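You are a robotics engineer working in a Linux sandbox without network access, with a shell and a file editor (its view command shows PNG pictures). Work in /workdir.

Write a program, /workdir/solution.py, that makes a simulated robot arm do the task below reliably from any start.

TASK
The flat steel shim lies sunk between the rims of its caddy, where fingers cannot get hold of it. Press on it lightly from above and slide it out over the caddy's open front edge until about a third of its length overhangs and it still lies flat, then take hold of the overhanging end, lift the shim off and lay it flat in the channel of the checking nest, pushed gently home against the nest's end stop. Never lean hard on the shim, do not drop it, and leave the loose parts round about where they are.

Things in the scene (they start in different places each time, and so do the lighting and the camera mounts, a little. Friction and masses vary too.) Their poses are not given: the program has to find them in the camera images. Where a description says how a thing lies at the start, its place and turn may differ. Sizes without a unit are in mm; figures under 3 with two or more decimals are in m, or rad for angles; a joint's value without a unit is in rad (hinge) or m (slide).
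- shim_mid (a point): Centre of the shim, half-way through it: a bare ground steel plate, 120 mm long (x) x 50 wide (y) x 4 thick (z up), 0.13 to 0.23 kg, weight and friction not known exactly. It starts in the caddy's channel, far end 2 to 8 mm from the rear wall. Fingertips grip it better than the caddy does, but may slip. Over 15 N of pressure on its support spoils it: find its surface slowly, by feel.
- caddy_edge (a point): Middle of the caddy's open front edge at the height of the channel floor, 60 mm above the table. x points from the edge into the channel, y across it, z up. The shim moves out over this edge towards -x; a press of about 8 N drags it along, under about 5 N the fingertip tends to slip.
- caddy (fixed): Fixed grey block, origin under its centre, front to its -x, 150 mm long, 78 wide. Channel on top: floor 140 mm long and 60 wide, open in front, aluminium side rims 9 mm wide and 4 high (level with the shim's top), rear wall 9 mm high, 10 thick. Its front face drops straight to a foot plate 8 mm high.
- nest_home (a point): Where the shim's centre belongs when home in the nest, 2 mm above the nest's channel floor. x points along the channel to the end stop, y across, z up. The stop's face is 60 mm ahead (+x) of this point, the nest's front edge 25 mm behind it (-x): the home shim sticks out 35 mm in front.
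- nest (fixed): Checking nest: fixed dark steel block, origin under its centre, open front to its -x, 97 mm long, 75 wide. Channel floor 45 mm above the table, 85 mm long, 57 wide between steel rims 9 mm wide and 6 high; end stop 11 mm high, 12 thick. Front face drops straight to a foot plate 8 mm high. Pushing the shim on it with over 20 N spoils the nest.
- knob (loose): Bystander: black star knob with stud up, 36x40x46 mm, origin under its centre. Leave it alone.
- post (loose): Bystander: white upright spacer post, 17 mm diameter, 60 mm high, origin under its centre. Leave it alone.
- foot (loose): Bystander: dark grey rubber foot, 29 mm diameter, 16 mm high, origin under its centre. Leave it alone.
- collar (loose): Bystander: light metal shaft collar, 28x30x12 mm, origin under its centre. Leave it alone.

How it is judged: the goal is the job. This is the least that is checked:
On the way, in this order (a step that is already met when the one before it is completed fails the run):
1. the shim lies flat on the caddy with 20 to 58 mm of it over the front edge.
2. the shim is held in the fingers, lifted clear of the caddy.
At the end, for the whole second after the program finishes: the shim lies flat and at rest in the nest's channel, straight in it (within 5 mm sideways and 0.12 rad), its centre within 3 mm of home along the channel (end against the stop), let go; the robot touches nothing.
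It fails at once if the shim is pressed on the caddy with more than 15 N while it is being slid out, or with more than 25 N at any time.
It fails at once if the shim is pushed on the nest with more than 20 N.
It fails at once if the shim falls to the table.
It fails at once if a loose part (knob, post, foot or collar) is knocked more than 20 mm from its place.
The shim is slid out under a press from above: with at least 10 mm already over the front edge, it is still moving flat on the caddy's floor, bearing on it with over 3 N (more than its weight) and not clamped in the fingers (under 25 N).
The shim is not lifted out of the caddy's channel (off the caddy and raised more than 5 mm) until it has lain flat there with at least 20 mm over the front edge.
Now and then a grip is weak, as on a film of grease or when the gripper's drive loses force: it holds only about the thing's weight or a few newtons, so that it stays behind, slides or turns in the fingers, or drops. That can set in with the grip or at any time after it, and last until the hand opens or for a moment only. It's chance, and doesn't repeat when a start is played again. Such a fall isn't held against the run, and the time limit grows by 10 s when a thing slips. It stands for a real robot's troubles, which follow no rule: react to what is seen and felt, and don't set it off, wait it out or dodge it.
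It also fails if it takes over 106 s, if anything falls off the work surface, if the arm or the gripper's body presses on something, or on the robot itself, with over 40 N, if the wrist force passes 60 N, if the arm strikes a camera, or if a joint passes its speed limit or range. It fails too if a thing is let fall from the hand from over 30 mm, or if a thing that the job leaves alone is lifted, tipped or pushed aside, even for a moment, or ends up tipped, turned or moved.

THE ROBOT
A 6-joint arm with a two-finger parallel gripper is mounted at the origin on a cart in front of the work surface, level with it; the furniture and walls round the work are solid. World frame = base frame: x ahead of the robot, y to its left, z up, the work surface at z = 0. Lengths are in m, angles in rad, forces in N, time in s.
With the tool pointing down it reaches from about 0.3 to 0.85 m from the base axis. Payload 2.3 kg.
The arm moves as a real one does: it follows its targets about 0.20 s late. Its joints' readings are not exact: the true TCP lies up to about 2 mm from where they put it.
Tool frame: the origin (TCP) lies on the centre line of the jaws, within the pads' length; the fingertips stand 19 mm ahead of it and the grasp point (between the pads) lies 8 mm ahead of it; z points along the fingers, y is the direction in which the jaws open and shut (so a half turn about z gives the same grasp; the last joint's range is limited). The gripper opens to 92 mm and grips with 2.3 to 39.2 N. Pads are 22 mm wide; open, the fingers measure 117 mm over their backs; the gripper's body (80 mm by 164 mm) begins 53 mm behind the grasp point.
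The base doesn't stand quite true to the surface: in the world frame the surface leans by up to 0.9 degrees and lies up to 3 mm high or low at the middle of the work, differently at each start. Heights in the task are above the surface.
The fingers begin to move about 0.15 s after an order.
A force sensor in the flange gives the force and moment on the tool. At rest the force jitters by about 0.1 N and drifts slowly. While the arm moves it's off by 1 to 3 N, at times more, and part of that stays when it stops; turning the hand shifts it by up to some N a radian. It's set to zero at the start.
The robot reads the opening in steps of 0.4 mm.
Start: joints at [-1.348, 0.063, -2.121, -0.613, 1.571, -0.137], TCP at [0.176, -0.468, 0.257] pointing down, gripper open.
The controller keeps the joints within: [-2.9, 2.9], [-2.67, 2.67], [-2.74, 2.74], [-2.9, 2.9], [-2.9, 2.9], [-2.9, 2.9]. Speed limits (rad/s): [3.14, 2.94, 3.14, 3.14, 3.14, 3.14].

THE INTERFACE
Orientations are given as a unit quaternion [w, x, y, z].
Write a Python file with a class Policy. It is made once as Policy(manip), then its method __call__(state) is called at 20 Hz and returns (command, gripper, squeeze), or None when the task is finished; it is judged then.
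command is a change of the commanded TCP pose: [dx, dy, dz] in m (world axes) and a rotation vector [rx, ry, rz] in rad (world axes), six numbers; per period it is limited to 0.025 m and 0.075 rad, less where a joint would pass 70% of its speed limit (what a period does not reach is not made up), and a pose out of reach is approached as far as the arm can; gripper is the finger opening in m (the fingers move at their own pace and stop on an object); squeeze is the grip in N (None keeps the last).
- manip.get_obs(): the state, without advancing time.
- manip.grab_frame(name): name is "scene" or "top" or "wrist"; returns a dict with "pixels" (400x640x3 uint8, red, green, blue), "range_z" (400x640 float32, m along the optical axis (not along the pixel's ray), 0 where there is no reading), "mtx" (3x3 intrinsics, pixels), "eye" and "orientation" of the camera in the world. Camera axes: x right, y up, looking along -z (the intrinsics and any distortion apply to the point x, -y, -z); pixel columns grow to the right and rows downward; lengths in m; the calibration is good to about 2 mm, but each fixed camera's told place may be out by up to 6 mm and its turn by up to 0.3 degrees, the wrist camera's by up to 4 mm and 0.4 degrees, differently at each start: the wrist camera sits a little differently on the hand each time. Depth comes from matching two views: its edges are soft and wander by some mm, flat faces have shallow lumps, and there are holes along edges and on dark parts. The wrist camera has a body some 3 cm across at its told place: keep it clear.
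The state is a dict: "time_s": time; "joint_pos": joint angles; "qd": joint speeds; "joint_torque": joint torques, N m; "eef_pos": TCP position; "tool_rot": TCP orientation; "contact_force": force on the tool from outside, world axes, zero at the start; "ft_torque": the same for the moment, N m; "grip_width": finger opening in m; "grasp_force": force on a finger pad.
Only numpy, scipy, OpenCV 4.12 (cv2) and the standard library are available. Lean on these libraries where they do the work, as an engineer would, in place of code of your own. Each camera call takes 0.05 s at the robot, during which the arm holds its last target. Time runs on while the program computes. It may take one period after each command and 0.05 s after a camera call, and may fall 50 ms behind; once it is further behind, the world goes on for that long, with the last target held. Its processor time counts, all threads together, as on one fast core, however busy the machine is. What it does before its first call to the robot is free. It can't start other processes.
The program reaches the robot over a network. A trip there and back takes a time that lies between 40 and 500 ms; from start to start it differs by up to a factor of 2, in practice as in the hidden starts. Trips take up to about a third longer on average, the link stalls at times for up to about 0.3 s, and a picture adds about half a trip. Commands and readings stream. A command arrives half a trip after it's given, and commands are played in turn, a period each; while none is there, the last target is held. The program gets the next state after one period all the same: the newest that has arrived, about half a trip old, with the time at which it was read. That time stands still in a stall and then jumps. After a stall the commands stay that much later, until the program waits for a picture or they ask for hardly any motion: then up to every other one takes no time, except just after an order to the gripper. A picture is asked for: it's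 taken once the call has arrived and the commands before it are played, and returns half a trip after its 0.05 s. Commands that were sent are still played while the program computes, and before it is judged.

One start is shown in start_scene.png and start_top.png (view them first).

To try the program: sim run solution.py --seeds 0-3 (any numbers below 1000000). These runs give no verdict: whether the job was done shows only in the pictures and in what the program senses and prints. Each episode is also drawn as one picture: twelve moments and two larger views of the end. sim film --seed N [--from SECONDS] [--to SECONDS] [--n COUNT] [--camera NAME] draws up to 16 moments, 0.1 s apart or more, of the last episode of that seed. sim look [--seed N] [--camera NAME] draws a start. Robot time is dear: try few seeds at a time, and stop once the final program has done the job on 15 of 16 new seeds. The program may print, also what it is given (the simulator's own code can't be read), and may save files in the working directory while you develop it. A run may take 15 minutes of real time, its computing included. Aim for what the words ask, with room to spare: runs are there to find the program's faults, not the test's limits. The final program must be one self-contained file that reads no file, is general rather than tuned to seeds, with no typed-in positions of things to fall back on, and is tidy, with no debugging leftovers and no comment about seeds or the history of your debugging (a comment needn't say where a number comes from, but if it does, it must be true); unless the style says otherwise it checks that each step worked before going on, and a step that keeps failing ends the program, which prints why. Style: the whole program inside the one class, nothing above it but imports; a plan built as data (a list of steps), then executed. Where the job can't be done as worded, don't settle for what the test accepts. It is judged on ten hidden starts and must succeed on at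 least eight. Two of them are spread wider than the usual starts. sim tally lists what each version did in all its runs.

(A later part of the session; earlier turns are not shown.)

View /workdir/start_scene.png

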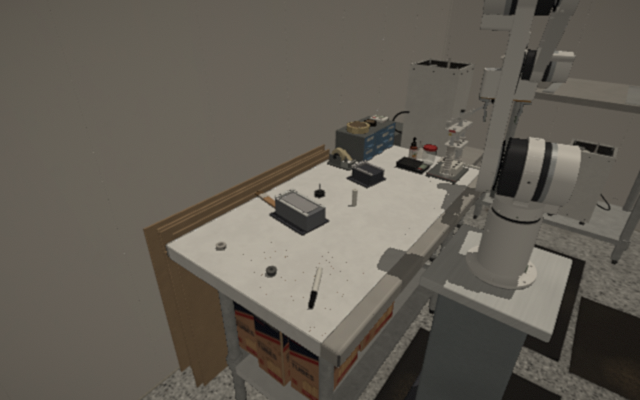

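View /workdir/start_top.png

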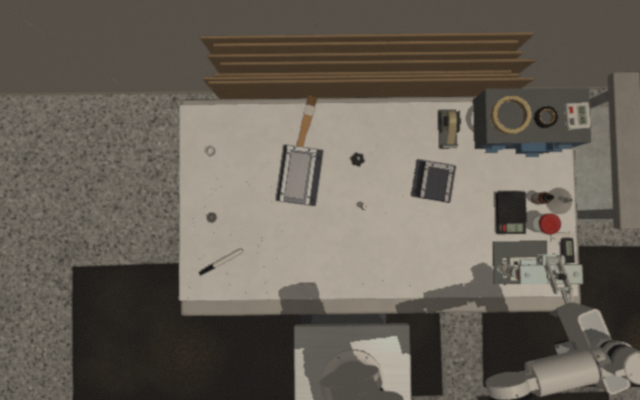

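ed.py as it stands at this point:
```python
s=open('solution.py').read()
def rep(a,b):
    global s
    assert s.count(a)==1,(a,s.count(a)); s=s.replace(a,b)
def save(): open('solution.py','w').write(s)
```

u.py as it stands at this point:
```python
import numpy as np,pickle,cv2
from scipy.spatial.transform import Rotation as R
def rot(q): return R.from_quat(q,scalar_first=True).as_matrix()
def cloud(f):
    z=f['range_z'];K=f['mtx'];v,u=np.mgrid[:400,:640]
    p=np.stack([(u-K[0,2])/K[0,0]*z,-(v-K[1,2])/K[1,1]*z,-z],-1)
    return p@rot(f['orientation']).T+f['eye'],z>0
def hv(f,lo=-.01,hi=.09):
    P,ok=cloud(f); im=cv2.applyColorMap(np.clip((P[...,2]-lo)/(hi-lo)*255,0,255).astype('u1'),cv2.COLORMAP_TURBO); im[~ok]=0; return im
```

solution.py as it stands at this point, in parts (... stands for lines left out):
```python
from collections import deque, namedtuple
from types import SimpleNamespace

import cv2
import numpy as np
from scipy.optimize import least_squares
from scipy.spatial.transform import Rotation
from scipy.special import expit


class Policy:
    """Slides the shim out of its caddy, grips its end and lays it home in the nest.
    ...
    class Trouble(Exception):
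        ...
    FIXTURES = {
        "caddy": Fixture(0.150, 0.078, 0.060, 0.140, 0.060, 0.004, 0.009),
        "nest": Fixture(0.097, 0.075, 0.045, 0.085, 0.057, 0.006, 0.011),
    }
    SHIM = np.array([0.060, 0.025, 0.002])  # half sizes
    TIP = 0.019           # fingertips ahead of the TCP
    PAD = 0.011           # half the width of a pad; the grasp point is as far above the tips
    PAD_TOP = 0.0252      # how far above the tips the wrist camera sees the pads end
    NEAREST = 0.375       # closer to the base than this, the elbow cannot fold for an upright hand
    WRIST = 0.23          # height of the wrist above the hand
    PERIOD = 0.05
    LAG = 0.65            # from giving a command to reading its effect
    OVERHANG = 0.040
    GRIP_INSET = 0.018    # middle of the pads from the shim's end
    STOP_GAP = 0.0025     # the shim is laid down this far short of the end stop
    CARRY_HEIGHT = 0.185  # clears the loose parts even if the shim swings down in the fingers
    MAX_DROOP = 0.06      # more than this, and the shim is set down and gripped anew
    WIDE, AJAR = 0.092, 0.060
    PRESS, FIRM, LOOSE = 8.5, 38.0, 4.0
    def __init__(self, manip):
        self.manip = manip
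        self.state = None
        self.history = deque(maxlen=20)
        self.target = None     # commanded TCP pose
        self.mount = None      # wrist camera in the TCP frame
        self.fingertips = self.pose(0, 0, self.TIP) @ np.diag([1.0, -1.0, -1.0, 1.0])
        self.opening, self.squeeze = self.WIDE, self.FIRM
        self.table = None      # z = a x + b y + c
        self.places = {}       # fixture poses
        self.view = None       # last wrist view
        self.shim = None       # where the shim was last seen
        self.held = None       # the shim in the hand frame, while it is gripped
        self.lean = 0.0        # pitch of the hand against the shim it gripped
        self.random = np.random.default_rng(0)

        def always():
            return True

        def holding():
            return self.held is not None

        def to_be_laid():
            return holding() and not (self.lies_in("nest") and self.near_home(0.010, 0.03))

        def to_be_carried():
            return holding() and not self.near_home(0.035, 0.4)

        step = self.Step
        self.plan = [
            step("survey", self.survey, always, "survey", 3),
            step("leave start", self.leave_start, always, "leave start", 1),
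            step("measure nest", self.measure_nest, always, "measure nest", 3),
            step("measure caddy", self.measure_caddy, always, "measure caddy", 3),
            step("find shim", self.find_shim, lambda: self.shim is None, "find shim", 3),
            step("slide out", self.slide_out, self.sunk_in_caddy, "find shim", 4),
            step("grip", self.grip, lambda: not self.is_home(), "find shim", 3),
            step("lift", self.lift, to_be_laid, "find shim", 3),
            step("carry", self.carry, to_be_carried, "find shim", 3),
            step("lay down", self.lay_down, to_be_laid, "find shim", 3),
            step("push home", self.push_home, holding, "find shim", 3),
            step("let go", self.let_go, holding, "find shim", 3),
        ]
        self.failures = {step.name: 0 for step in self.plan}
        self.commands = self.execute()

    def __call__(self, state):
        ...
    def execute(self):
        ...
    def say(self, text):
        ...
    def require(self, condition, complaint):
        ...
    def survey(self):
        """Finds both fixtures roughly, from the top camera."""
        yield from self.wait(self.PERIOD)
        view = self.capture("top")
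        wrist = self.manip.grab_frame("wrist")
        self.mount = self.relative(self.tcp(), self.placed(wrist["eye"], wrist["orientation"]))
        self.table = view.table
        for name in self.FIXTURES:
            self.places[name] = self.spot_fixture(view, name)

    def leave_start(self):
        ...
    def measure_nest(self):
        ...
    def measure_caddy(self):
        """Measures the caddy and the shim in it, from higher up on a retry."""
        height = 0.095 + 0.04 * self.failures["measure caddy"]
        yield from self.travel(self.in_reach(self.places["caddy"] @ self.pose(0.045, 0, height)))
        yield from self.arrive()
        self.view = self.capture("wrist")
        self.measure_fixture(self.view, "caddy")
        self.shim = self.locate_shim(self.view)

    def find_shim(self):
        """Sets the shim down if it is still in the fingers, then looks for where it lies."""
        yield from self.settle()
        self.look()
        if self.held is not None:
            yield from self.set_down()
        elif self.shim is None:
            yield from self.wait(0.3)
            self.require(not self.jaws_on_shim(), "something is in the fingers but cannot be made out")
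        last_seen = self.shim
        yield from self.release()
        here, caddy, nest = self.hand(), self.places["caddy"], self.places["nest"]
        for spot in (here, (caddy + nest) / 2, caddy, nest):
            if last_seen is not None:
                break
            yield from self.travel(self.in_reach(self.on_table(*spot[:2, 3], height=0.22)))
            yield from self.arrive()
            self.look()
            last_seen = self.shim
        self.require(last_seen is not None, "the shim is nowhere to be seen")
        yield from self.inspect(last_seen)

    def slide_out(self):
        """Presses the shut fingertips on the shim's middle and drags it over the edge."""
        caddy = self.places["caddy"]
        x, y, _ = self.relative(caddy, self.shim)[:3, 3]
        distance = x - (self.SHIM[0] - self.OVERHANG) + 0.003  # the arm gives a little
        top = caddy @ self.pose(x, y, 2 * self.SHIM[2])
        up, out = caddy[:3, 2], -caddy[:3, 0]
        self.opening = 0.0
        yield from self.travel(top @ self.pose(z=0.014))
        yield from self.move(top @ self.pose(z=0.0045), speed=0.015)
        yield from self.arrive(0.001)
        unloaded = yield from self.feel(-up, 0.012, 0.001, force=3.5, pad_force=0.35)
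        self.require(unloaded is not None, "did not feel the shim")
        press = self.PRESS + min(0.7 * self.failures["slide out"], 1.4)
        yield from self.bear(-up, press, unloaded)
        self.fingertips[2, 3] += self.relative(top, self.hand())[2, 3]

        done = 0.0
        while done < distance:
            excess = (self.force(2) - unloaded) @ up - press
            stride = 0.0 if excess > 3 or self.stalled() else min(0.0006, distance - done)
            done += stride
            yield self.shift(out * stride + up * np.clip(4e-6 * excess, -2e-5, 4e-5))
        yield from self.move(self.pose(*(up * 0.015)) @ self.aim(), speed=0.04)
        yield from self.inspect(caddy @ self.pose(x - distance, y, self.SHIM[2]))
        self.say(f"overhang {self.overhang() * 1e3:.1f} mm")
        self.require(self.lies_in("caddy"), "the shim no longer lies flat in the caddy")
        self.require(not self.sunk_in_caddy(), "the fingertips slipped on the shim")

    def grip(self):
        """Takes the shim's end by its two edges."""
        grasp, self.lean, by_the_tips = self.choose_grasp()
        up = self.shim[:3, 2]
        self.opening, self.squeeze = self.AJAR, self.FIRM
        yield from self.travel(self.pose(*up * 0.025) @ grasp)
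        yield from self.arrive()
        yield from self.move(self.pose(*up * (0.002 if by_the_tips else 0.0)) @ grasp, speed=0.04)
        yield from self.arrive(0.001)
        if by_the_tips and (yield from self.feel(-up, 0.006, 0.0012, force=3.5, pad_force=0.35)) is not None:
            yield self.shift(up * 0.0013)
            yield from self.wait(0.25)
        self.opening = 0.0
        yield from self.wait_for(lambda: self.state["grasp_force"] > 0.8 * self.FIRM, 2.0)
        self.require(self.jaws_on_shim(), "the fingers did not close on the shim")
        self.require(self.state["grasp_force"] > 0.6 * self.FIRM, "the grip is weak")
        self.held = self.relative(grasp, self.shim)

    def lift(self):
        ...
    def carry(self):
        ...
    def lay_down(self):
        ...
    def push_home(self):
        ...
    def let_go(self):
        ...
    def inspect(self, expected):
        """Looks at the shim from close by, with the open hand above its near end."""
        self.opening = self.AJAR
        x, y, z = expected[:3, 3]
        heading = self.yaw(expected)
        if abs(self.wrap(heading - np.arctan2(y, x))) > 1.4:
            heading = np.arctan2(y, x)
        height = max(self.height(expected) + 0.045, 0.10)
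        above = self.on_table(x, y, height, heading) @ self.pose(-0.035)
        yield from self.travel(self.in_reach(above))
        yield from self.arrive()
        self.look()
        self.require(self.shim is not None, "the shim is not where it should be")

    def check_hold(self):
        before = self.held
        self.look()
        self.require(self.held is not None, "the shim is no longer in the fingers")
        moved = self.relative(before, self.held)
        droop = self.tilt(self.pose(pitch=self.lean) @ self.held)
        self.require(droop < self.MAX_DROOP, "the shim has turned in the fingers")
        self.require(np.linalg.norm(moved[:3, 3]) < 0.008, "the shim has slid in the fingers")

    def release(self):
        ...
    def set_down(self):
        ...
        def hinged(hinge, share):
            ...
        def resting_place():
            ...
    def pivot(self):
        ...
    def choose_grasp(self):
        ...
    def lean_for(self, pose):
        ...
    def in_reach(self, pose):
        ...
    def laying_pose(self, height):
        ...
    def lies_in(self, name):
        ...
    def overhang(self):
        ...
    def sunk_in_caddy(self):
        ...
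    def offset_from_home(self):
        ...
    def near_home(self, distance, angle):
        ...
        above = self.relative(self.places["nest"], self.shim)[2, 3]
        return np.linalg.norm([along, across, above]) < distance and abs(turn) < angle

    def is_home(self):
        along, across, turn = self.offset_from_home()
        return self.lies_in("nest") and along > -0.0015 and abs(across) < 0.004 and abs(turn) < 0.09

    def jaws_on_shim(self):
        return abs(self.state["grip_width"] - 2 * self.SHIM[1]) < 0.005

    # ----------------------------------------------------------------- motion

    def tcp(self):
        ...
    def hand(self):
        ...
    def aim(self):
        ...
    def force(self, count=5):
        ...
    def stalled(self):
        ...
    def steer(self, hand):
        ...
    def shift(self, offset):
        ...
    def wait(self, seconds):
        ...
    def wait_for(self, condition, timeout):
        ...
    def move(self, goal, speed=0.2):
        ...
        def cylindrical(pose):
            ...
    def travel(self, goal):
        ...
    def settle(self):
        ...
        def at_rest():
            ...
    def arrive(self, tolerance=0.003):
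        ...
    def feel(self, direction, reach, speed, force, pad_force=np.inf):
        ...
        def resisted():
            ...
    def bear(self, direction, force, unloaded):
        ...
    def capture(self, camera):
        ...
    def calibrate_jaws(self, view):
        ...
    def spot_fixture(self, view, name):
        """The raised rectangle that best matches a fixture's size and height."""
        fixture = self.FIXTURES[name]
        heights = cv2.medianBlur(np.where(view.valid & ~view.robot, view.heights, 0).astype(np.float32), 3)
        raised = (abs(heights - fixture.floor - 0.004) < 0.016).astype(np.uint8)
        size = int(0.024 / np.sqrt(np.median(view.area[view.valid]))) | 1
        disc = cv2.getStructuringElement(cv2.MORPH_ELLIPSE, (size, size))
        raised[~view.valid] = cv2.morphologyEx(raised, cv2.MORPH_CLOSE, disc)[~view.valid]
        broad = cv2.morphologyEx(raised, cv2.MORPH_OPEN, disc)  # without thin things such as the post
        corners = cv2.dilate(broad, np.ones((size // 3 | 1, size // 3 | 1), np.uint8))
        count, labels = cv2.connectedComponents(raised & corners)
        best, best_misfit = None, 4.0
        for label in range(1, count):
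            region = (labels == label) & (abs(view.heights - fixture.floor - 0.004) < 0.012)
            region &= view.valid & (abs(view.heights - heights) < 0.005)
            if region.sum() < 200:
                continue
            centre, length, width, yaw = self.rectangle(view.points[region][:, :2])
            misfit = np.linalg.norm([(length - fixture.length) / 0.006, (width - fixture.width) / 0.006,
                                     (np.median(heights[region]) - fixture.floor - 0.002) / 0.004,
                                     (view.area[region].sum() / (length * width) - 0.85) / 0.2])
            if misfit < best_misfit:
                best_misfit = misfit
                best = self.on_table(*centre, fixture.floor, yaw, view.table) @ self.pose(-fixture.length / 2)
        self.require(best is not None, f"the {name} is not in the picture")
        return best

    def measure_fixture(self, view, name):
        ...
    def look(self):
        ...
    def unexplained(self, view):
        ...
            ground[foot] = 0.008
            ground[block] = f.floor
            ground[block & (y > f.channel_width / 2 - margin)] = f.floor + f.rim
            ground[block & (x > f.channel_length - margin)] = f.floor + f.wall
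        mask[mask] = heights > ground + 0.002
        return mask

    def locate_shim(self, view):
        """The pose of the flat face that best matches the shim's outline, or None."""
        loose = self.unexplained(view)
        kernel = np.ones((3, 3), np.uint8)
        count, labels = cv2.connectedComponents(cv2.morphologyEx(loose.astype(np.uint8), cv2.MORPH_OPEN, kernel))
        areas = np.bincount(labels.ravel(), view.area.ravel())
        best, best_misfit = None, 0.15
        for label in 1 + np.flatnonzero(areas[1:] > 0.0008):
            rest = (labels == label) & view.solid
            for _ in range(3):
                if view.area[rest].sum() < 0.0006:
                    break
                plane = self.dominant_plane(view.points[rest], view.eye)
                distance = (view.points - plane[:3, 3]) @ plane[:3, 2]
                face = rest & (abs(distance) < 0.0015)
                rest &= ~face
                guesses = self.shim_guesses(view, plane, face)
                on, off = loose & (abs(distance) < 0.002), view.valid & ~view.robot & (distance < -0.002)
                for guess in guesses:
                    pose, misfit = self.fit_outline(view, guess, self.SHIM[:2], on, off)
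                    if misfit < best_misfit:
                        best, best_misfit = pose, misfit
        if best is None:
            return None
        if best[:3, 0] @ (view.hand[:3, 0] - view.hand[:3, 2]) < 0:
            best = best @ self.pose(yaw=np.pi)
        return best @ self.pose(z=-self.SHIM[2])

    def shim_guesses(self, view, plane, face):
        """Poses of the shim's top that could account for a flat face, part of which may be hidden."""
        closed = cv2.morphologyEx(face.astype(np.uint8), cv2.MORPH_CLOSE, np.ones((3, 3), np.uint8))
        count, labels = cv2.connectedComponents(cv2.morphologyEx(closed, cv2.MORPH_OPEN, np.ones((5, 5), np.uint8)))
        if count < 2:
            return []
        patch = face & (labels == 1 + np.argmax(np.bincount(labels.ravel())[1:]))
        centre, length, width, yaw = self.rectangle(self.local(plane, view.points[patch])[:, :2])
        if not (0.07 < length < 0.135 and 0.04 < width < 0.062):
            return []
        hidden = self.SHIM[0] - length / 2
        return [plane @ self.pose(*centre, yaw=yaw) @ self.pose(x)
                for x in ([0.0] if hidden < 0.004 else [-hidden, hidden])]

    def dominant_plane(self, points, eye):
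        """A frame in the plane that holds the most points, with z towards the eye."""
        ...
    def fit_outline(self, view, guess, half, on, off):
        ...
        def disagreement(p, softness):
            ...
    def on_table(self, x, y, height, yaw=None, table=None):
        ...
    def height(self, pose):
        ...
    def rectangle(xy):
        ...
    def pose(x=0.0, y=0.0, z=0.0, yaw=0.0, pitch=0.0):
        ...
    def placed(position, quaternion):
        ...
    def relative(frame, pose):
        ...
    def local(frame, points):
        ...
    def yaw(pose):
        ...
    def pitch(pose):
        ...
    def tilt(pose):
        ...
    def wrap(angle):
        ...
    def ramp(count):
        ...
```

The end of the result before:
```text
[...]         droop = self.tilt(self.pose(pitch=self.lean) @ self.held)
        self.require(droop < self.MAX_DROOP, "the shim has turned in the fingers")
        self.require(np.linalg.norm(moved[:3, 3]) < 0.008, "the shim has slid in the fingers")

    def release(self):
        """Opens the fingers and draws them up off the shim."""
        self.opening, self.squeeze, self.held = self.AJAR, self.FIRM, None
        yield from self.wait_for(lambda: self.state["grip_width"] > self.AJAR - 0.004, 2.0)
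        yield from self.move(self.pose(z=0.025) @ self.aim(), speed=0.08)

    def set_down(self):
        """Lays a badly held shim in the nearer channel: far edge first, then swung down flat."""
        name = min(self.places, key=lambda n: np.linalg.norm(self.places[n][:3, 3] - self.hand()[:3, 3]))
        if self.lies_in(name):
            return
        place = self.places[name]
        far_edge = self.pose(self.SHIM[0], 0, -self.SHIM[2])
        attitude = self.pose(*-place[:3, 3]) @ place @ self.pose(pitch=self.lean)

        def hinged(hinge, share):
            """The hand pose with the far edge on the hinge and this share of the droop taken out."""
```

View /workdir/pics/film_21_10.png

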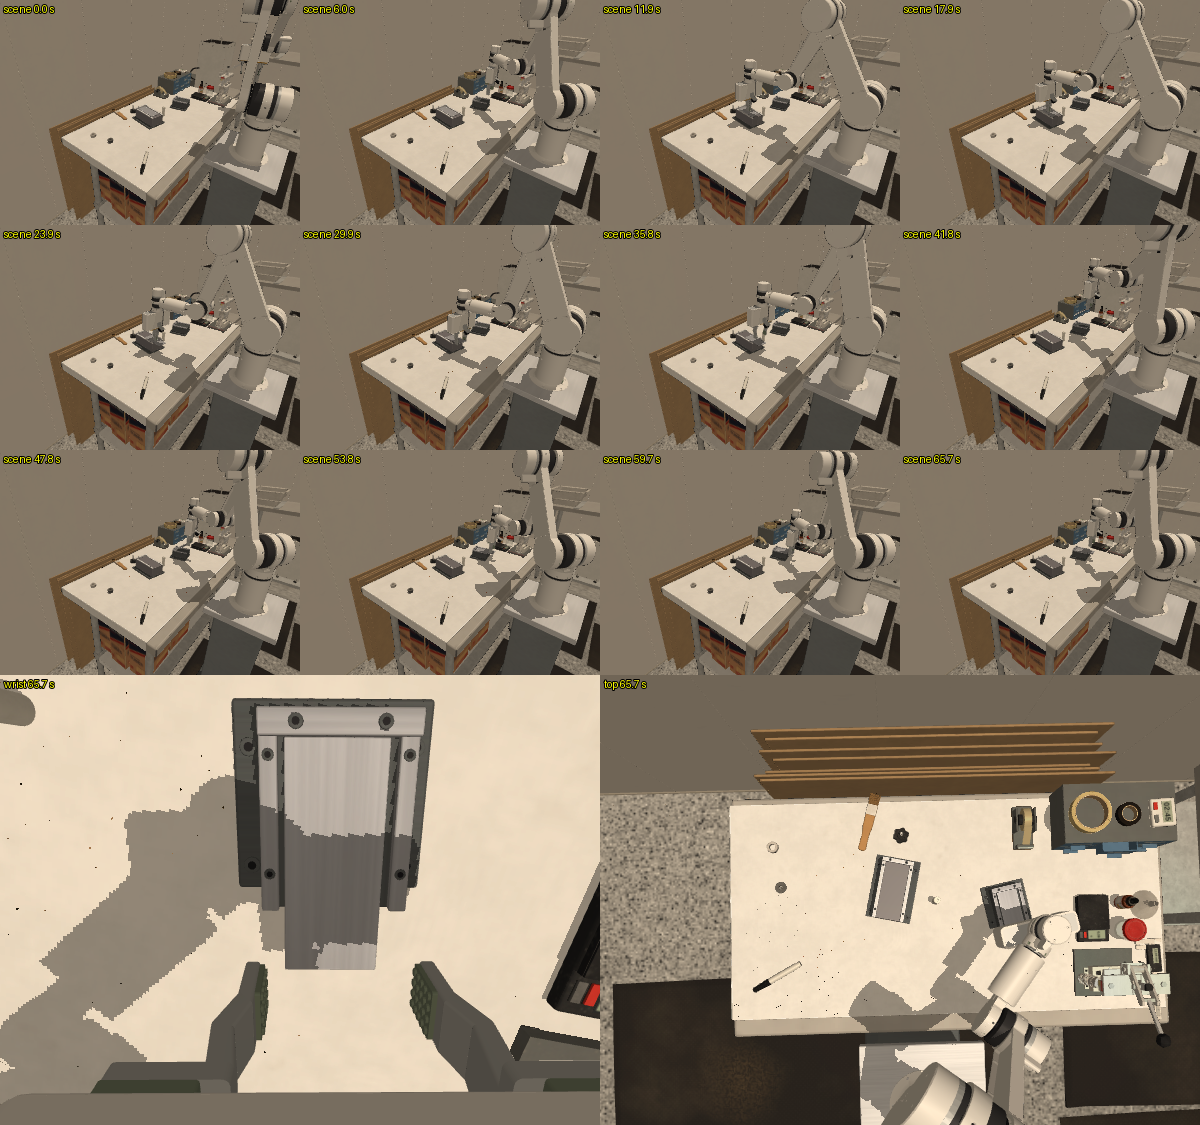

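```bash
cd /workdir; python3 - <<'E'
import ed; from ed import rep
rep("""self.wait_for(lambda: self.state["grasp_force"] > 0.8 * self.FIRM, 2.0)""","""self.wait_for(self.jaws_stopped, 2.0)""")
rep("""    def jaws_on_shim(self):""","""    def jaws_stopped(self):
        earlier, width = self.history[-3], self.state["grip_width"]
        fresh = self.state["time_s"] - earlier["time_s"] > self.PERIOD
        return fresh and width < self.AJAR - 0.004 and abs(width - earlier["grip_width"]) < 0.0005

    def jaws_on_shim(self):""")
rep("""        moved = self.relative(before, self.held)
""","")
rep("""        self.require(np.linalg.norm(moved[:3, 3]) < 0.008, "the shim has slid in the fingers")""","""        slid = np.linalg.norm(self.held[:3, 3] - before[:3, 3])
        self.require(slid < 0.008, "the shim has slid in the fingers")""")
rep("""    def check_hold(self):
""","""    def check_hold(self):
        \"\"\"Looks whether the shim still sits in the fingers as it did.\"\"\"
""")
rep("""        self.fingertips[2, 3] += self.relative(top, self.hand())[2, 3]
""","""        self.fingertips[2, 3] += self.relative(top, self.hand())[2, 3]  # the touch corrects the camera
""")
ed.save()
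E
(cat solution.py harness.txt; echo "    PRESS = property(lambda s: 8.5 if s.failures['slide out'] else 1.5)") > eS.py; sim run eS.py --seeds 12 | grep -v "survey\|leave start\|measure.*done"
```

```text
seed 12: stopped at 13.22 s: the force at the wrist passed 60 N (13.22 s, 0.28 s of it while the program computed)
  peaks (forces smoothed over 0.04 s; joint_speed as a share of its limit): {'wrist_N': 61.58, 'joint_speed': 0.29}
  printed:
seed 12 drawn, picture: /workdir/pics/film_24_12.png
1 run
```

```bash
cd /workdir; sim film --seed 12 --from 9 --to 13.3 --n 12 --camera wrist
```

View /workdir/pics/film_24_12.png

```text
picture: /workdir/pics/part_2_12.png
```

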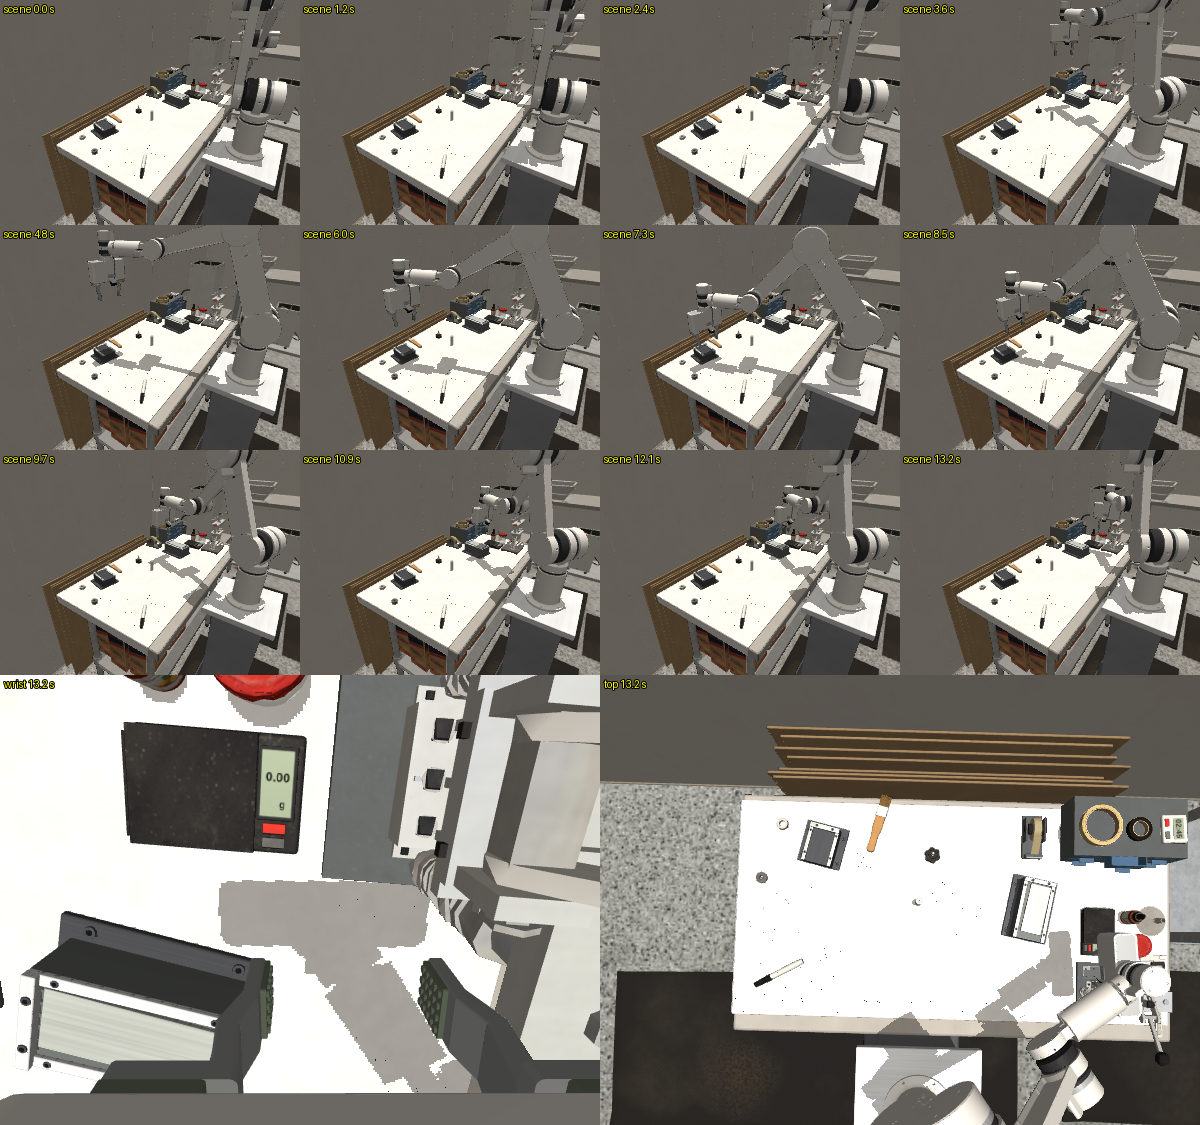

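```bash
cd /workdir; (cat solution.py harness.txt; echo "    def hook(s,st): s.plan[4:]=[]") > eX.py; sim run eX.py --seeds 12 | tail -4; cat > off4.py <<'E'
import pickle,numpy as np,cv2,sys
from solution import Policy
np.set_printoptions(precision=3,suppress=True,linewidth=200)
class M:
    def grab_frame(s,n): return s.f
class P(Policy):
    def fit_outline(s,*a):
        r=super().fit_outline(*a);print('   cand',r[0][:3,3],round(s.tilt(r[0]),2),round(r[1],3));return r
for r in sys.argv[1:]:
    fr,L,N,pl,mo=pickle.load(open(f'd/r_{r}.pkl','rb'))
    m=M();p=P(m);p.mount=mo;m.f=fr[0][1];p.state=fr[0][2];p.bench=p.capture('top');p.table=p.bench.table;p.places=pl
    for k in range(3,len(fr)):
        m.f=fr[k][1];p.state=fr[k][2];p.fingertips=fr[k][3];s=p.locate_shim(p.capture('wrist'));print(r,k,None if s is None else s[:3,3])
cv2.imwrite('m.png',fr[3][1]['pixels'][...,::-1])
E
python3 off4.py 22
```

View /workdir/m.png

```text
      10.9 s  the shim is home
    d/r_22.pkl [ 0.00285236 -0.00010289  0.01781261] {'caddy': (array([ 0.432, -0.255,  0.065]), np.float64(-0.2)), 'nest': (array([0.608, 0.272, 0.048]), np.float64(-0.24))}
seed 12 drawn, picture: /workdir/pics/film_25_12.png
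1 run
   cand [ 0.507 -0.272  0.069] 0.01 0.024
   cand [ 0.354 -0.448  0.024] 0.0 0.004
   cand [ 0.354 -0.448  0.024] 0.0 0.004
22 3 [ 0.354 -0.448  0.022]
```

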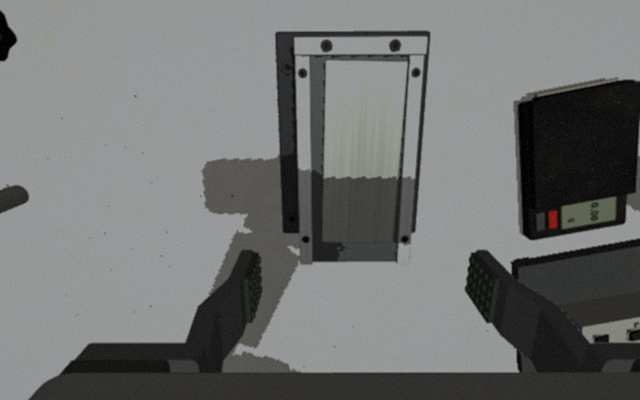

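```bash
cd /workdir; python3 - <<'E'
import ed; from ed import rep
rep("""        self.view = None       # last wrist view
""","""        self.bench = None      # top view from before anything was touched
        self.view = None       # last wrist view
""")
rep("""        view = self.capture("top")
""","""        self.bench = self.capture("top")
""")
rep("""        self.table = view.table
        for name in self.FIXTURES:
            self.places[name] = self.spot_fixture(view, name)""","""        self.table = self.bench.table
        for name in self.FIXTURES:
            self.places[name] = self.spot_fixture(self.bench, name)""")
rep("""        self.shim = self.locate_shim(self.view)

""","""        self.shim = self.locate_shim(self.view)
        self.require(self.shim is not None and self.lies_in("caddy"), "no shim is seen in the caddy")

""")
rep("""        elif self.shim is None:
            yield from self.wait(0.3)""","""        else:
            yield from self.wait(0.2)""")
rep("""        self.require(self.shim is not None, "the shim is not where it should be")""","""        self.require(self.shim is not None and np.linalg.norm(self.shim[:3, 3] - expected[:3, 3]) < 0.08,
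                     "the shim is not where it should be")""")
a=ed.s.index("    def locate_shim(self"); b=ed.s.index("    def shim_guesses(self")
ed.s=ed.s[:a]+'''    def locate_shim(self, view):
        """The pose of the flat face nearest the hand that has the shim's outline, or None."""
        loose = self.unexplained(view)
        kernel = np.ones((3, 3), np.uint8)
        _, labels = cv2.connectedComponents(cv2.morphologyEx(loose.astype(np.uint8), cv2.MORPH_OPEN, kernel))
        areas = np.bincount(labels.ravel(), view.area.ravel())
        matches = []
        for label in 1 + np.flatnonzero(areas[1:] > 0.0008):
            rest = (labels == label) & view.solid
            for _ in range(3):
                if view.area[rest].sum() < 0.0006:
                    break
                plane = self.dominant_plane(view.points[rest], view.eye)
                distance = (view.points - plane[:3, 3]) @ plane[:3, 2]
                face = rest & (abs(distance) < 0.0015)
                rest &= ~face
                on, off = loose & (abs(distance) < 0.002), view.valid & ~view.robot & (distance < -0.002)
                fits = [self.fit_outline(view, guess, self.SHIM[:2], on, off)
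                        for guess in self.shim_guesses(plane, face, view)]
                pose, misfit = min(fits, key=lambda fit: fit[1], default=(None, 1.0))
                if misfit < 0.12 and not self.is_clutter(pose):
                    matches.append(pose)
        if not matches:
            return None
        top = min(matches, key=lambda pose: np.linalg.norm(pose[:3, 3] - view.hand[:3, 3]))
        if top[:3, 0] @ (view.hand[:3, 0] - view.hand[:3, 2]) < 0:
            top = top @ self.pose(yaw=np.pi)
        return top @ self.pose(z=-self.SHIM[2])

    def is_clutter(self, pose):
        """True if something other than a fixture stood this high at this spot from the start."""
        for name, fixture in self.FIXTURES.items():
            x, y, _ = self.relative(self.places[name], pose)[:3, 3]
            if -0.03 < x < fixture.length + 0.03 and abs(y) < fixture.width / 2 + 0.03:
                return False
        spot = self.bench.valid & (np.linalg.norm(self.bench.points[..., :2] - pose[:2, 3], axis=-1) < 0.025)
        return not spot.any() or np.median(self.bench.heights[spot]) > max(0.012, self.height(pose) - 0.012)

'''+ed.s[b:]
rep("self.shim_guesses(plane, face, view)","self.shim_guesses(view, plane, face)")
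ed.save()
E
python3 off4.py 22 13 16 17 19 > o.txt; grep -c . o.txt; grep None o.txt; head -5 o.txt; grep cand o.txt | awk '{print $NF}' | sort -n | tail -8
(cat solution.py harness.txt; echo "    PRESS = property(lambda s: 8.5 if s.failures['slide out'] else 1.5)") > eS.py; sim run eS.py --seeds 12 | grep -v "survey\|leave start\|measure.*done"
```

```text
110
   cand [ 0.507 -0.272  0.069] 0.01 0.024
   cand [ 0.354 -0.448  0.024] 0.0 0.004
   cand [ 0.354 -0.448  0.024] 0.0 0.004
22 3 [ 0.507 -0.272  0.067]
   cand [ 0.589 -0.122  0.062] 0.01 0.023
0.03
0.031
0.032
0.032
0.033
0.041
0.174
0.235
seed 12: ran (76.97 s, 1.1 s of it while the program computed)
  peaks (forces smoothed over 0.04 s; joint_speed as a share of its limit): {'wrist_N': 9.49, 'joint_speed': 0.35}
  printed:
      19.2 s     felt True after 4.9
      30.3 s     shim [507.271, -272.651, 66.511, -0.218, -0.007, -0.001]  F[-2.1  1.3  6.2]
      30.3 s  overhang -16.9 mm
      30.3 s  slide out: the fingertips slipped on the shim
      31.4 s     shim [506.968, -272.607, 66.451, -0.219, -0.005, -0.002]
      34.1 s     shim [506.97, -272.476, 66.907, -0.223, -0.005, -0.0]
      34.1 s  find shim: done
      41.4 s     felt True after 4.8
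      50.1 s     shim [450.475, -260.462, 66.209, -0.23, -0.005, -0.002]  F[-3.9  1.7  9.1]
      50.1 s  overhang 41.2 mm
      50.1 s  slide out: done
      53.4 s  grip: done
      54.5 s     held [42.108, -0.049, 10.838, -0.006, 0.009, -0.0]
      54.5 s  lift: done
      58.4 s     held [41.992, -0.067, 10.856, -0.008, 0.008, 0.001]
      59.4 s     held [41.95, -0.003, 10.811, -0.008, 0.009, 0.002]
      59.4 s  carry: done
      61.8 s     held [42.042, -0.076, 10.848, -0.009, 0.009, -0.002]
      67.8 s     felt True after 2.9
      68.1 s     held [42.429, -0.181, 11.311, -0.009, -0.003, 0.002]
      68.1 s  lay down: done
      73.4 s     felt True after 2.5
      73.4 s  push home: done
      75.2 s     shim [632.46, 265.735, 49.478, -0.233, -0.008, -0.003]  F[-6.3 -0.4  0.4]
      75.2 s  from home: 0.6 mm along, -0.0 mm across, 0.003 rad
      75.2 s  let go: done
      75.2 s  the shim is home
    d/r_23.pkl [ 0.00285236 -0.00010289  0.01742659] {'caddy': (array([ 0.433, -0.254,  0.065]), np.float64(-0.2)), 'nest': (array([0.608, 0.272, 0.048]), np.float64(-0.24))}
seed 12 drawn, picture: /workdir/pics/film_26_12.png
1 run
```

```bash
cd /workdir; md5sum solution.py; sim run solution.py --seeds 100-107 | grep -v ": done$\|printed:\|drawn"
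```

```text
6565c090ab59eab3d67b330842c22710  solution.py
seed 100: ran (50.9 s, 0.35 s of it while the program computed)
  peaks (forces smoothed over 0.04 s; joint_speed as a share of its limit): {'wrist_N': 9.0, 'joint_speed': 0.35}
      25.0 s  overhang 41.7 mm
      49.1 s  from home: 0.8 mm along, 0.2 mm across, 0.000 rad
      49.1 s  the shim is home
seed 101: ran (51.58 s, 0.26 s of it while the program computed)
  peaks (forces smoothed over 0.04 s; joint_speed as a share of its limit): {'wrist_N': 8.88, 'joint_speed': 0.38}
      25.0 s  overhang 40.7 mm
      49.7 s  from home: 0.9 mm along, -0.1 mm across, -0.001 rad
      49.7 s  the shim is home
seed 102: ran (51.68 s, 0.27 s of it while the program computed)
  peaks (forces smoothed over 0.04 s; joint_speed as a share of its limit): {'wrist_N': 9.57, 'joint_speed': 0.43}
      25.1 s  overhang 40.8 mm
      49.8 s  from home: 0.8 mm along, 0.1 mm across, 0.001 rad
      49.8 s  the shim is home
seed 103: ran (52.7 s, 0.26 s of it while the program computed)
  peaks (forces smoothed over 0.04 s; joint_speed as a share of its limit): {'wrist_N': 8.87, 'joint_speed': 0.33}
      25.1 s  overhang 41.3 mm
      50.9 s  from home: 0.9 mm along, 0.0 mm across, 0.003 rad
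      50.9 s  the shim is home
seed 104: ran (51.13 s, 0.42 s of it while the program computed)
  peaks (forces smoothed over 0.04 s; joint_speed as a share of its limit): {'wrist_N': 9.7, 'joint_speed': 0.35}
      25.2 s  overhang 40.5 mm
      49.4 s  from home: 0.8 mm along, -0.2 mm across, 0.003 rad
      49.4 s  the shim is home
seed 105: ran (52.45 s, 0.27 s of it while the program computed)
  peaks (forces smoothed over 0.04 s; joint_speed as a share of its limit): {'wrist_N': 8.32, 'joint_speed': 0.3}
      25.0 s  overhang 40.5 mm
      50.6 s  from home: 0.8 mm along, 0.1 mm across, 0.001 rad
      50.6 s  the shim is home
seed 106: ran (48.11 s, 0.25 s of it while the program computed)
  peaks (forces smoothed over 0.04 s; joint_speed as a share of its limit): {'wrist_N': 8.88, 'joint_speed': 0.38}
      24.4 s  overhang 40.9 mm
      46.4 s  from home: 0.6 mm along, 0.3 mm across, -0.003 rad
      46.4 s  the shim is home
seed 107: ran (51.02 s, 0.31 s of it while the program computed)
  peaks (forces smoothed over 0.04 s; joint_speed as a share of its limit): {'wrist_N': 8.74, 'joint_speed': 0.32}
       5.5 s  measure nest: the nest's outline does not fit
      26.3 s  overhang 41.8 mm
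      49.2 s  from home: -0.2 mm along, 0.3 mm across, 0.000 rad
      49.2 s  the shim is home
8 run
```

```bash
cd /workdir; (cat solution.py harness.txt; echo "    def hook(s,st): s.plan[3:]=[]") > eX.py; sim run eX.py --seeds 107 | tail -6; cat > off5.py <<'E'
import pickle,numpy as np,cv2,sys
from solution import Policy
from u import hv
class M:
    def grab_frame(s,n): return s.f
fr,L,N,pl,mo=pickle.load(open(f'd/r_24.pkl','rb'))
m=M();p=Policy(m);p.mount=mo;m.f=fr[0][1];p.state=fr[0][2];p.table=p.capture('top').table
m.f=fr[2][1];p.state=fr[2][2];v=p.capture('wrist')
f=p.FIXTURES['nest'];half=np.array([f.length,f.width])/2
top = v.valid & (abs(v.heights - f.floor - 0.004) < 0.010); below = v.valid & (v.heights < f.floor - 0.006)
g=p.spot_fixture(v,'nest')@p.pose(half[0]);c,mis=p.fit_outline(v,g,half,top,below);r=p.relative(pl['nest']@p.pose(half[0]),g);print(mis,r[:3,3],p.yaw(r))
im=m.f['pixels'][...,::-1].copy();q=p.local(c,v.points);o=np.max(abs(q[...,:2])-half,-1)
im[top&(o>0)]=(0,0,255);im[below&(o<0)]=(255,0,0);cv2.imwrite('m.png',np.hstack([im,hv(m.f,.03,.08)]))
E
python3 off5.py
```

View /workdir/m.png

```text
       5.5 s  measure nest: the nest's outline does not fit  F[ 0.4  5.5 -0.5]
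       7.1 s  measure nest: done  F[ 2.9  4.8 -0.4]
       7.1 s  the shim is home
    d/r_24.pkl [0.00235567 0.00124994 0.02250298] {'caddy': (array([0.507, 0.154, 0.054]), np.float64(0.15)), 'nest': (array([ 0.47 , -0.194,  0.042]), np.float64(0.3))}
seed 107 drawn, picture: /workdir/pics/film_35_107.png
1 run
0.297 [ 0.01078492 -0.00111725  0.00019732] -1.5780973147944075
```

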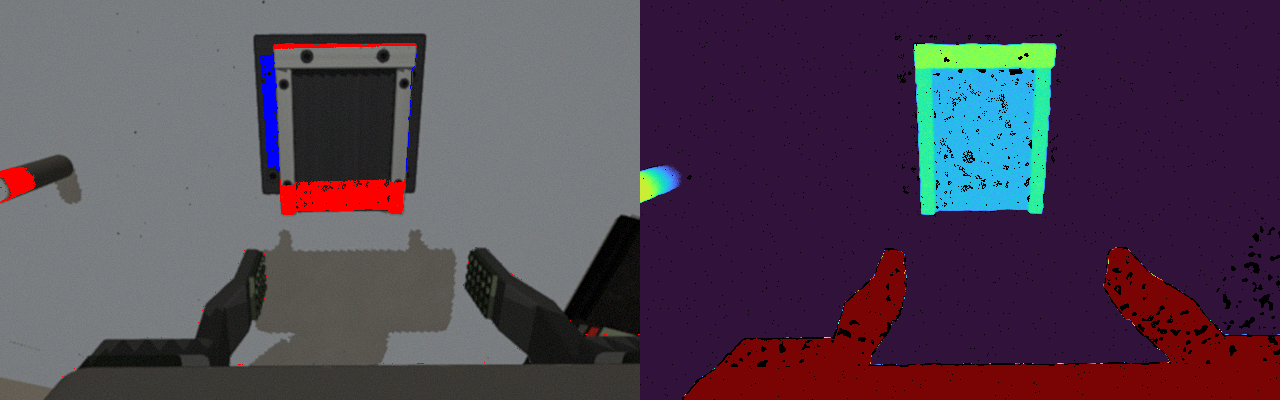

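```bash
cd /workdir; python3 - <<'E'
import ed; from ed import rep
rep("""        heights = cv2.medianBlur(np.where(view.valid & ~view.robot, view.heights, 0).astype(np.float32), 3)
""","""        nearest = distance_transform_edt(~view.valid, return_distances=False, return_indices=True)
        heights = cv2.medianBlur(view.heights[tuple(nearest)].astype(np.float32), 3)  # holes filled
""")
rep("""        raised[~view.valid] = cv2.morphologyEx(raised, cv2.MORPH_CLOSE, disc)[~view.valid]
""","")
rep("from scipy.optimize","from scipy.ndimage import distance_transform_edt\nfrom scipy.optimize")
rep("""                                     (view.area[region].sum() / (length * width) - 0.85) / 0.2])""","""                                     (cover / (length * width) - 0.95) / 0.2])""")
rep("""            misfit = np.linalg.norm([(length""","""            cover = np.median(view.area[region]) * np.count_nonzero(labels == label)
            misfit = np.linalg.norm([(length""")
ed.save()
E
sed -n '/def spot_fixture/,/return best/p' solution.py
cat > off6.py <<'E'
import pickle,numpy as np,cv2,sys,glob
from solution import Policy
np.set_printoptions(precision=1,suppress=True,linewidth=200)
class M:
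    def grab_frame(s,n): return s.f
rng=np.random.default_rng(1)
def holes(f,share):
    f=dict(f);n=cv2.GaussianBlur(rng.normal(size=(400,640)),(0,0),1.5);g=f['pixels'].mean(-1)
    z=f['range_z'].copy();z[(n<np.quantile(n,share))&(g<np.median(g)*.55)]=0;f['range_z']=z;return f
sh=lambda T:np.r_[T[:2,3]*1e3,p.yaw(T)*100]
for r in (5,6,10,11,12,13,14,15,18,19,20,23,24):
  fr,L,N,pl,mo=pickle.load(open(f'd/r_{r}.pkl','rb'))
  for share in (0,.4):
    m=M();p=Policy(m);p.mount=mo;m.f=holes(fr[0][1],share*.7);p.state=fr[0][2];p.bench=v=p.capture('top');p.table=v.table
    o=[]
    try:
      for n in p.FIXTURES:p.places[n]=p.spot_fixture(v,n);o.append(sh(p.relative(pl[n],p.places[n])))
      for k in range(2,len(fr)):
        m.f=holes(fr[k][1],share);p.state=fr[k][2]
        if p.state['grip_width']<.09: break
        p.fingertips=Policy(m).fingertips;v=p.capture('wrist');p.calibrate_jaws(v)
        n=min(pl,key=lambda n:np.linalg.norm(pl[n][:2,3]-v.hand[:2,3]))
        p.measure_fixture(v,n);o.append(sh(p.relative(pl[n],p.places[n])))
      o.append((p.fingertips[:3,3]-fr[-1][3][:3,3])*1e3)
      if r!=24:o.append(p.locate_shim(v) is not None)
    except Policy.Trouble as e: o.append(str(e))
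    print(r,share,*o)
E
python3 off6.py
```

```text
    def spot_fixture(self, view, name):
        """The raised rectangle that best matches a fixture's size and height."""
        fixture = self.FIXTURES[name]
        nearest = distance_transform_edt(~view.valid, return_distances=False, return_indices=True)
        heights = cv2.medianBlur(view.heights[tuple(nearest)].astype(np.float32), 3)  # holes filled
        raised = (abs(heights - fixture.floor - 0.004) < 0.016).astype(np.uint8)
        size = int(0.024 / np.sqrt(np.median(view.area[view.valid]))) | 1
        disc = cv2.getStructuringElement(cv2.MORPH_ELLIPSE, (size, size))
        broad = cv2.morphologyEx(raised, cv2.MORPH_OPEN, disc)  # without thin things such as the post
        corners = cv2.dilate(broad, np.ones((size // 3 | 1, size // 3 | 1), np.uint8))
        count, labels = cv2.connectedComponents(raised & corners)
        best, best_misfit = None, 4.0
        for label in range(1, count):
            region = (labels == label) & (abs(view.heights - fixture.floor - 0.004) < 0.012)
            region &= view.valid & (abs(view.heights - heights) < 0.005)
            if region.sum() < 200:
                continue
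            centre, length, width, yaw = self.rectangle(view.points[region][:, :2])
            cover = np.median(view.area[region]) * np.count_nonzero(labels == label)
            misfit = np.linalg.norm([(length - fixture.length) / 0.006, (width - fixture.width) / 0.006,
                                     (np.median(heights[region]) - fixture.floor - 0.002) / 0.004,
                                     (cover / (length * width) - 0.95) / 0.2])
            if misfit < best_misfit:
                best_misfit = misfit
                best = self.on_table(*centre, fixture.floor, yaw, view.table) @ self.pose(-fixture.length / 2)
        self.require(best is not None, f"the {name} is not in the picture")
        return best
5 0 [10.3  7.   0.5] [9.8 1.9 3.8] [-0.  -0.2  0.3] [-0.1  0.2 -0.1] [ 0. -0.  0.] True
5 0.4 [10.3  7.   0.5] [9.8 1.9 3.8] [ 0.  -0.   0.3] [ 0.3 -0.   0.2] [-0.5 -0.  -0. ] True
6 0 [2.6 3.8 1.1] [0.7 3.4 3.6] [ 0.  -0.1  0.3] [-0.1 -0.   0.1] [-0.1  0.  -0.4] True
6 0.4 [2.6 3.6 1.1] [0.7 3.4 3.6] [-0.   0.2 -0.2] [ 0.  -0.1  0.1] [-1.  -0.  -0.6] True
10 0 [-2.6  2.1 -0.7] [-4.4 -0.6  3.2] [ 0.1 -0.1  0.1] [ 0.  -0.1  0. ] [ 0.2 -0.  -0.1] True
10 0.4 [-2.6  2.1 -0.7] [-4.4 -0.7  3.2] [-0.  -0.1  0.2] [ 0.1 -0.1  0.1] [-0.4  0.1 -0.2] True
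11 0 [-3.3 -1.5  4.4] [-0.2  4.3 -2.3] [-0.1 -0.4  0.9] [ 0.  -0.4  0.8] [ 0.  -0.2  0.4] [-0.7 -0.  -0.7] True
11 0.4 [-3.3 -1.5  4.4] [-0.2  4.3 -2.3] [-0.1 -0.6  0.9] [ 0.  -0.5  0.6] [-0.  -0.1  0.2] [ 0.4  0.  -0.3] False
12 0 [ 3.6  2.5 -1.9] [ 4.7 -0.3 -0.4] [ 0.  -0.1  0.5] [ 0.1 -0.1  0.2] [-0.   0.   0.1] [-0.7  0.   0.5] True
12 0.4 [ 3.6  2.5 -1.9] [ 4.7 -0.3 -0.4] [0.2 0.  0.3] [ 0.3 -0.   0. ] [0.  0.1 0.1] [-0.8  0.1  0.4] True
13 0 [ 2.4 -7.1  2.5] [ 4.9 -1.7 -0.4] [-0.  0.  0.] [-0.  -0.1  0.1] [0.3 0.1 0. ] True
13 0.4 [ 2.4 -7.1  2.5] [ 4.9 -1.3 -2.1] [-0.2 -0.3  0.4] [-0.  -0.2  0.1] [-0.4  0.1 -0.1] False
14 0 [4.7 0.1 0.7] [ 4.2  1.3 -1.6] [-0.   0.2 -0.4] [ 0.1 -0.1  0.1] [-0.6  0.   0.1] True
14 0.4 [4.7 0.1 0.7] [ 4.2  1.3 -1.6] [ 0.2  0.7 -0.9] [-0.1  0.2 -0.2] [-0.1  0.   0.3] False
15 0 [ 3.8 -0.4 -1. ] [ 4.5 -0.1 -2.7] [ 0.  -0.   0.2] [-0.1  0.  -0.1] [ 0.   0.  -0.4] True
15 0.4 [ 3.8 -0.8 -1. ] [ 4.5 -0.1 -2.7] [ 0.1  0.1 -0.2] [-0.1  0.1 -0.1] [ 0.6  0.  -0.5] False
18 0 [ 8.   3.1 -0.4] [11.6  4.8 -2.2] [-0.1 -0.1  0.2] [-0.  -0.2  0.2] [-0.4  0.   0. ] True
18 0.4 [ 8.   3.1 -0.4] [11.6  4.8 -2.2] [-0.  -0.1  0.1] [-0.1 -0.1  0.1] [-0.5 -0.1 -0. ] True
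19 0 [5.7 1.4 1.3] [ 4.9 -3.2  3. ] [-0. -0.  0.] [ 0.1  0.1 -0. ] [-0.8  0.  -0.1] True
19 0.4 [5.7 1.4 1.3] [ 4.9 -3.2  3. ] [-0.1 -0.1 -0.1] [ 0.1 -0.  -0. ] [ 0.6 -0.1 -0.3] False
20 0 [-1.1  0.3  1.3] [-2.2 -2.6 -0.9] [ 0.  0. -0.] [-0.1 -0.2  0.1] [-0.   0.  -0.4] True
20 0.4 [-1.1  0.3  1.3] [-2.2 -2.6 -0.9] [-0.  0. -0.] [-0.  -0.2  0. ] [-0.   0.  -0.3] True
23 0 [-0.8  4.6 -0.5] [0.3 2.1 4.2] [0. 0. 0.] [-0.   0.  -0.1] [0.  0.  0.4] True
23 0.4 [-0.8  4.6 -0.5] [0.3 2.1 4.2] [ 0.   0.2 -0.1] [ 0.3  0.2 -0.2] [1.  0.1 0.5] True
24 0 [0. 0. 0.] [ 0.  -6.3 -0.9] [ 0.1 -0.  -0.4] [-0.   0.3 -0.4] [ 0.4 -0.   0. ]
24 0.4 [0. 0. 0.] [ 0.  -6.3 -0.9] [ 0.1 -0.1 -0.7] [ 0.  -0.2 -0.2] [ 0.2 -0.   0.1]
```

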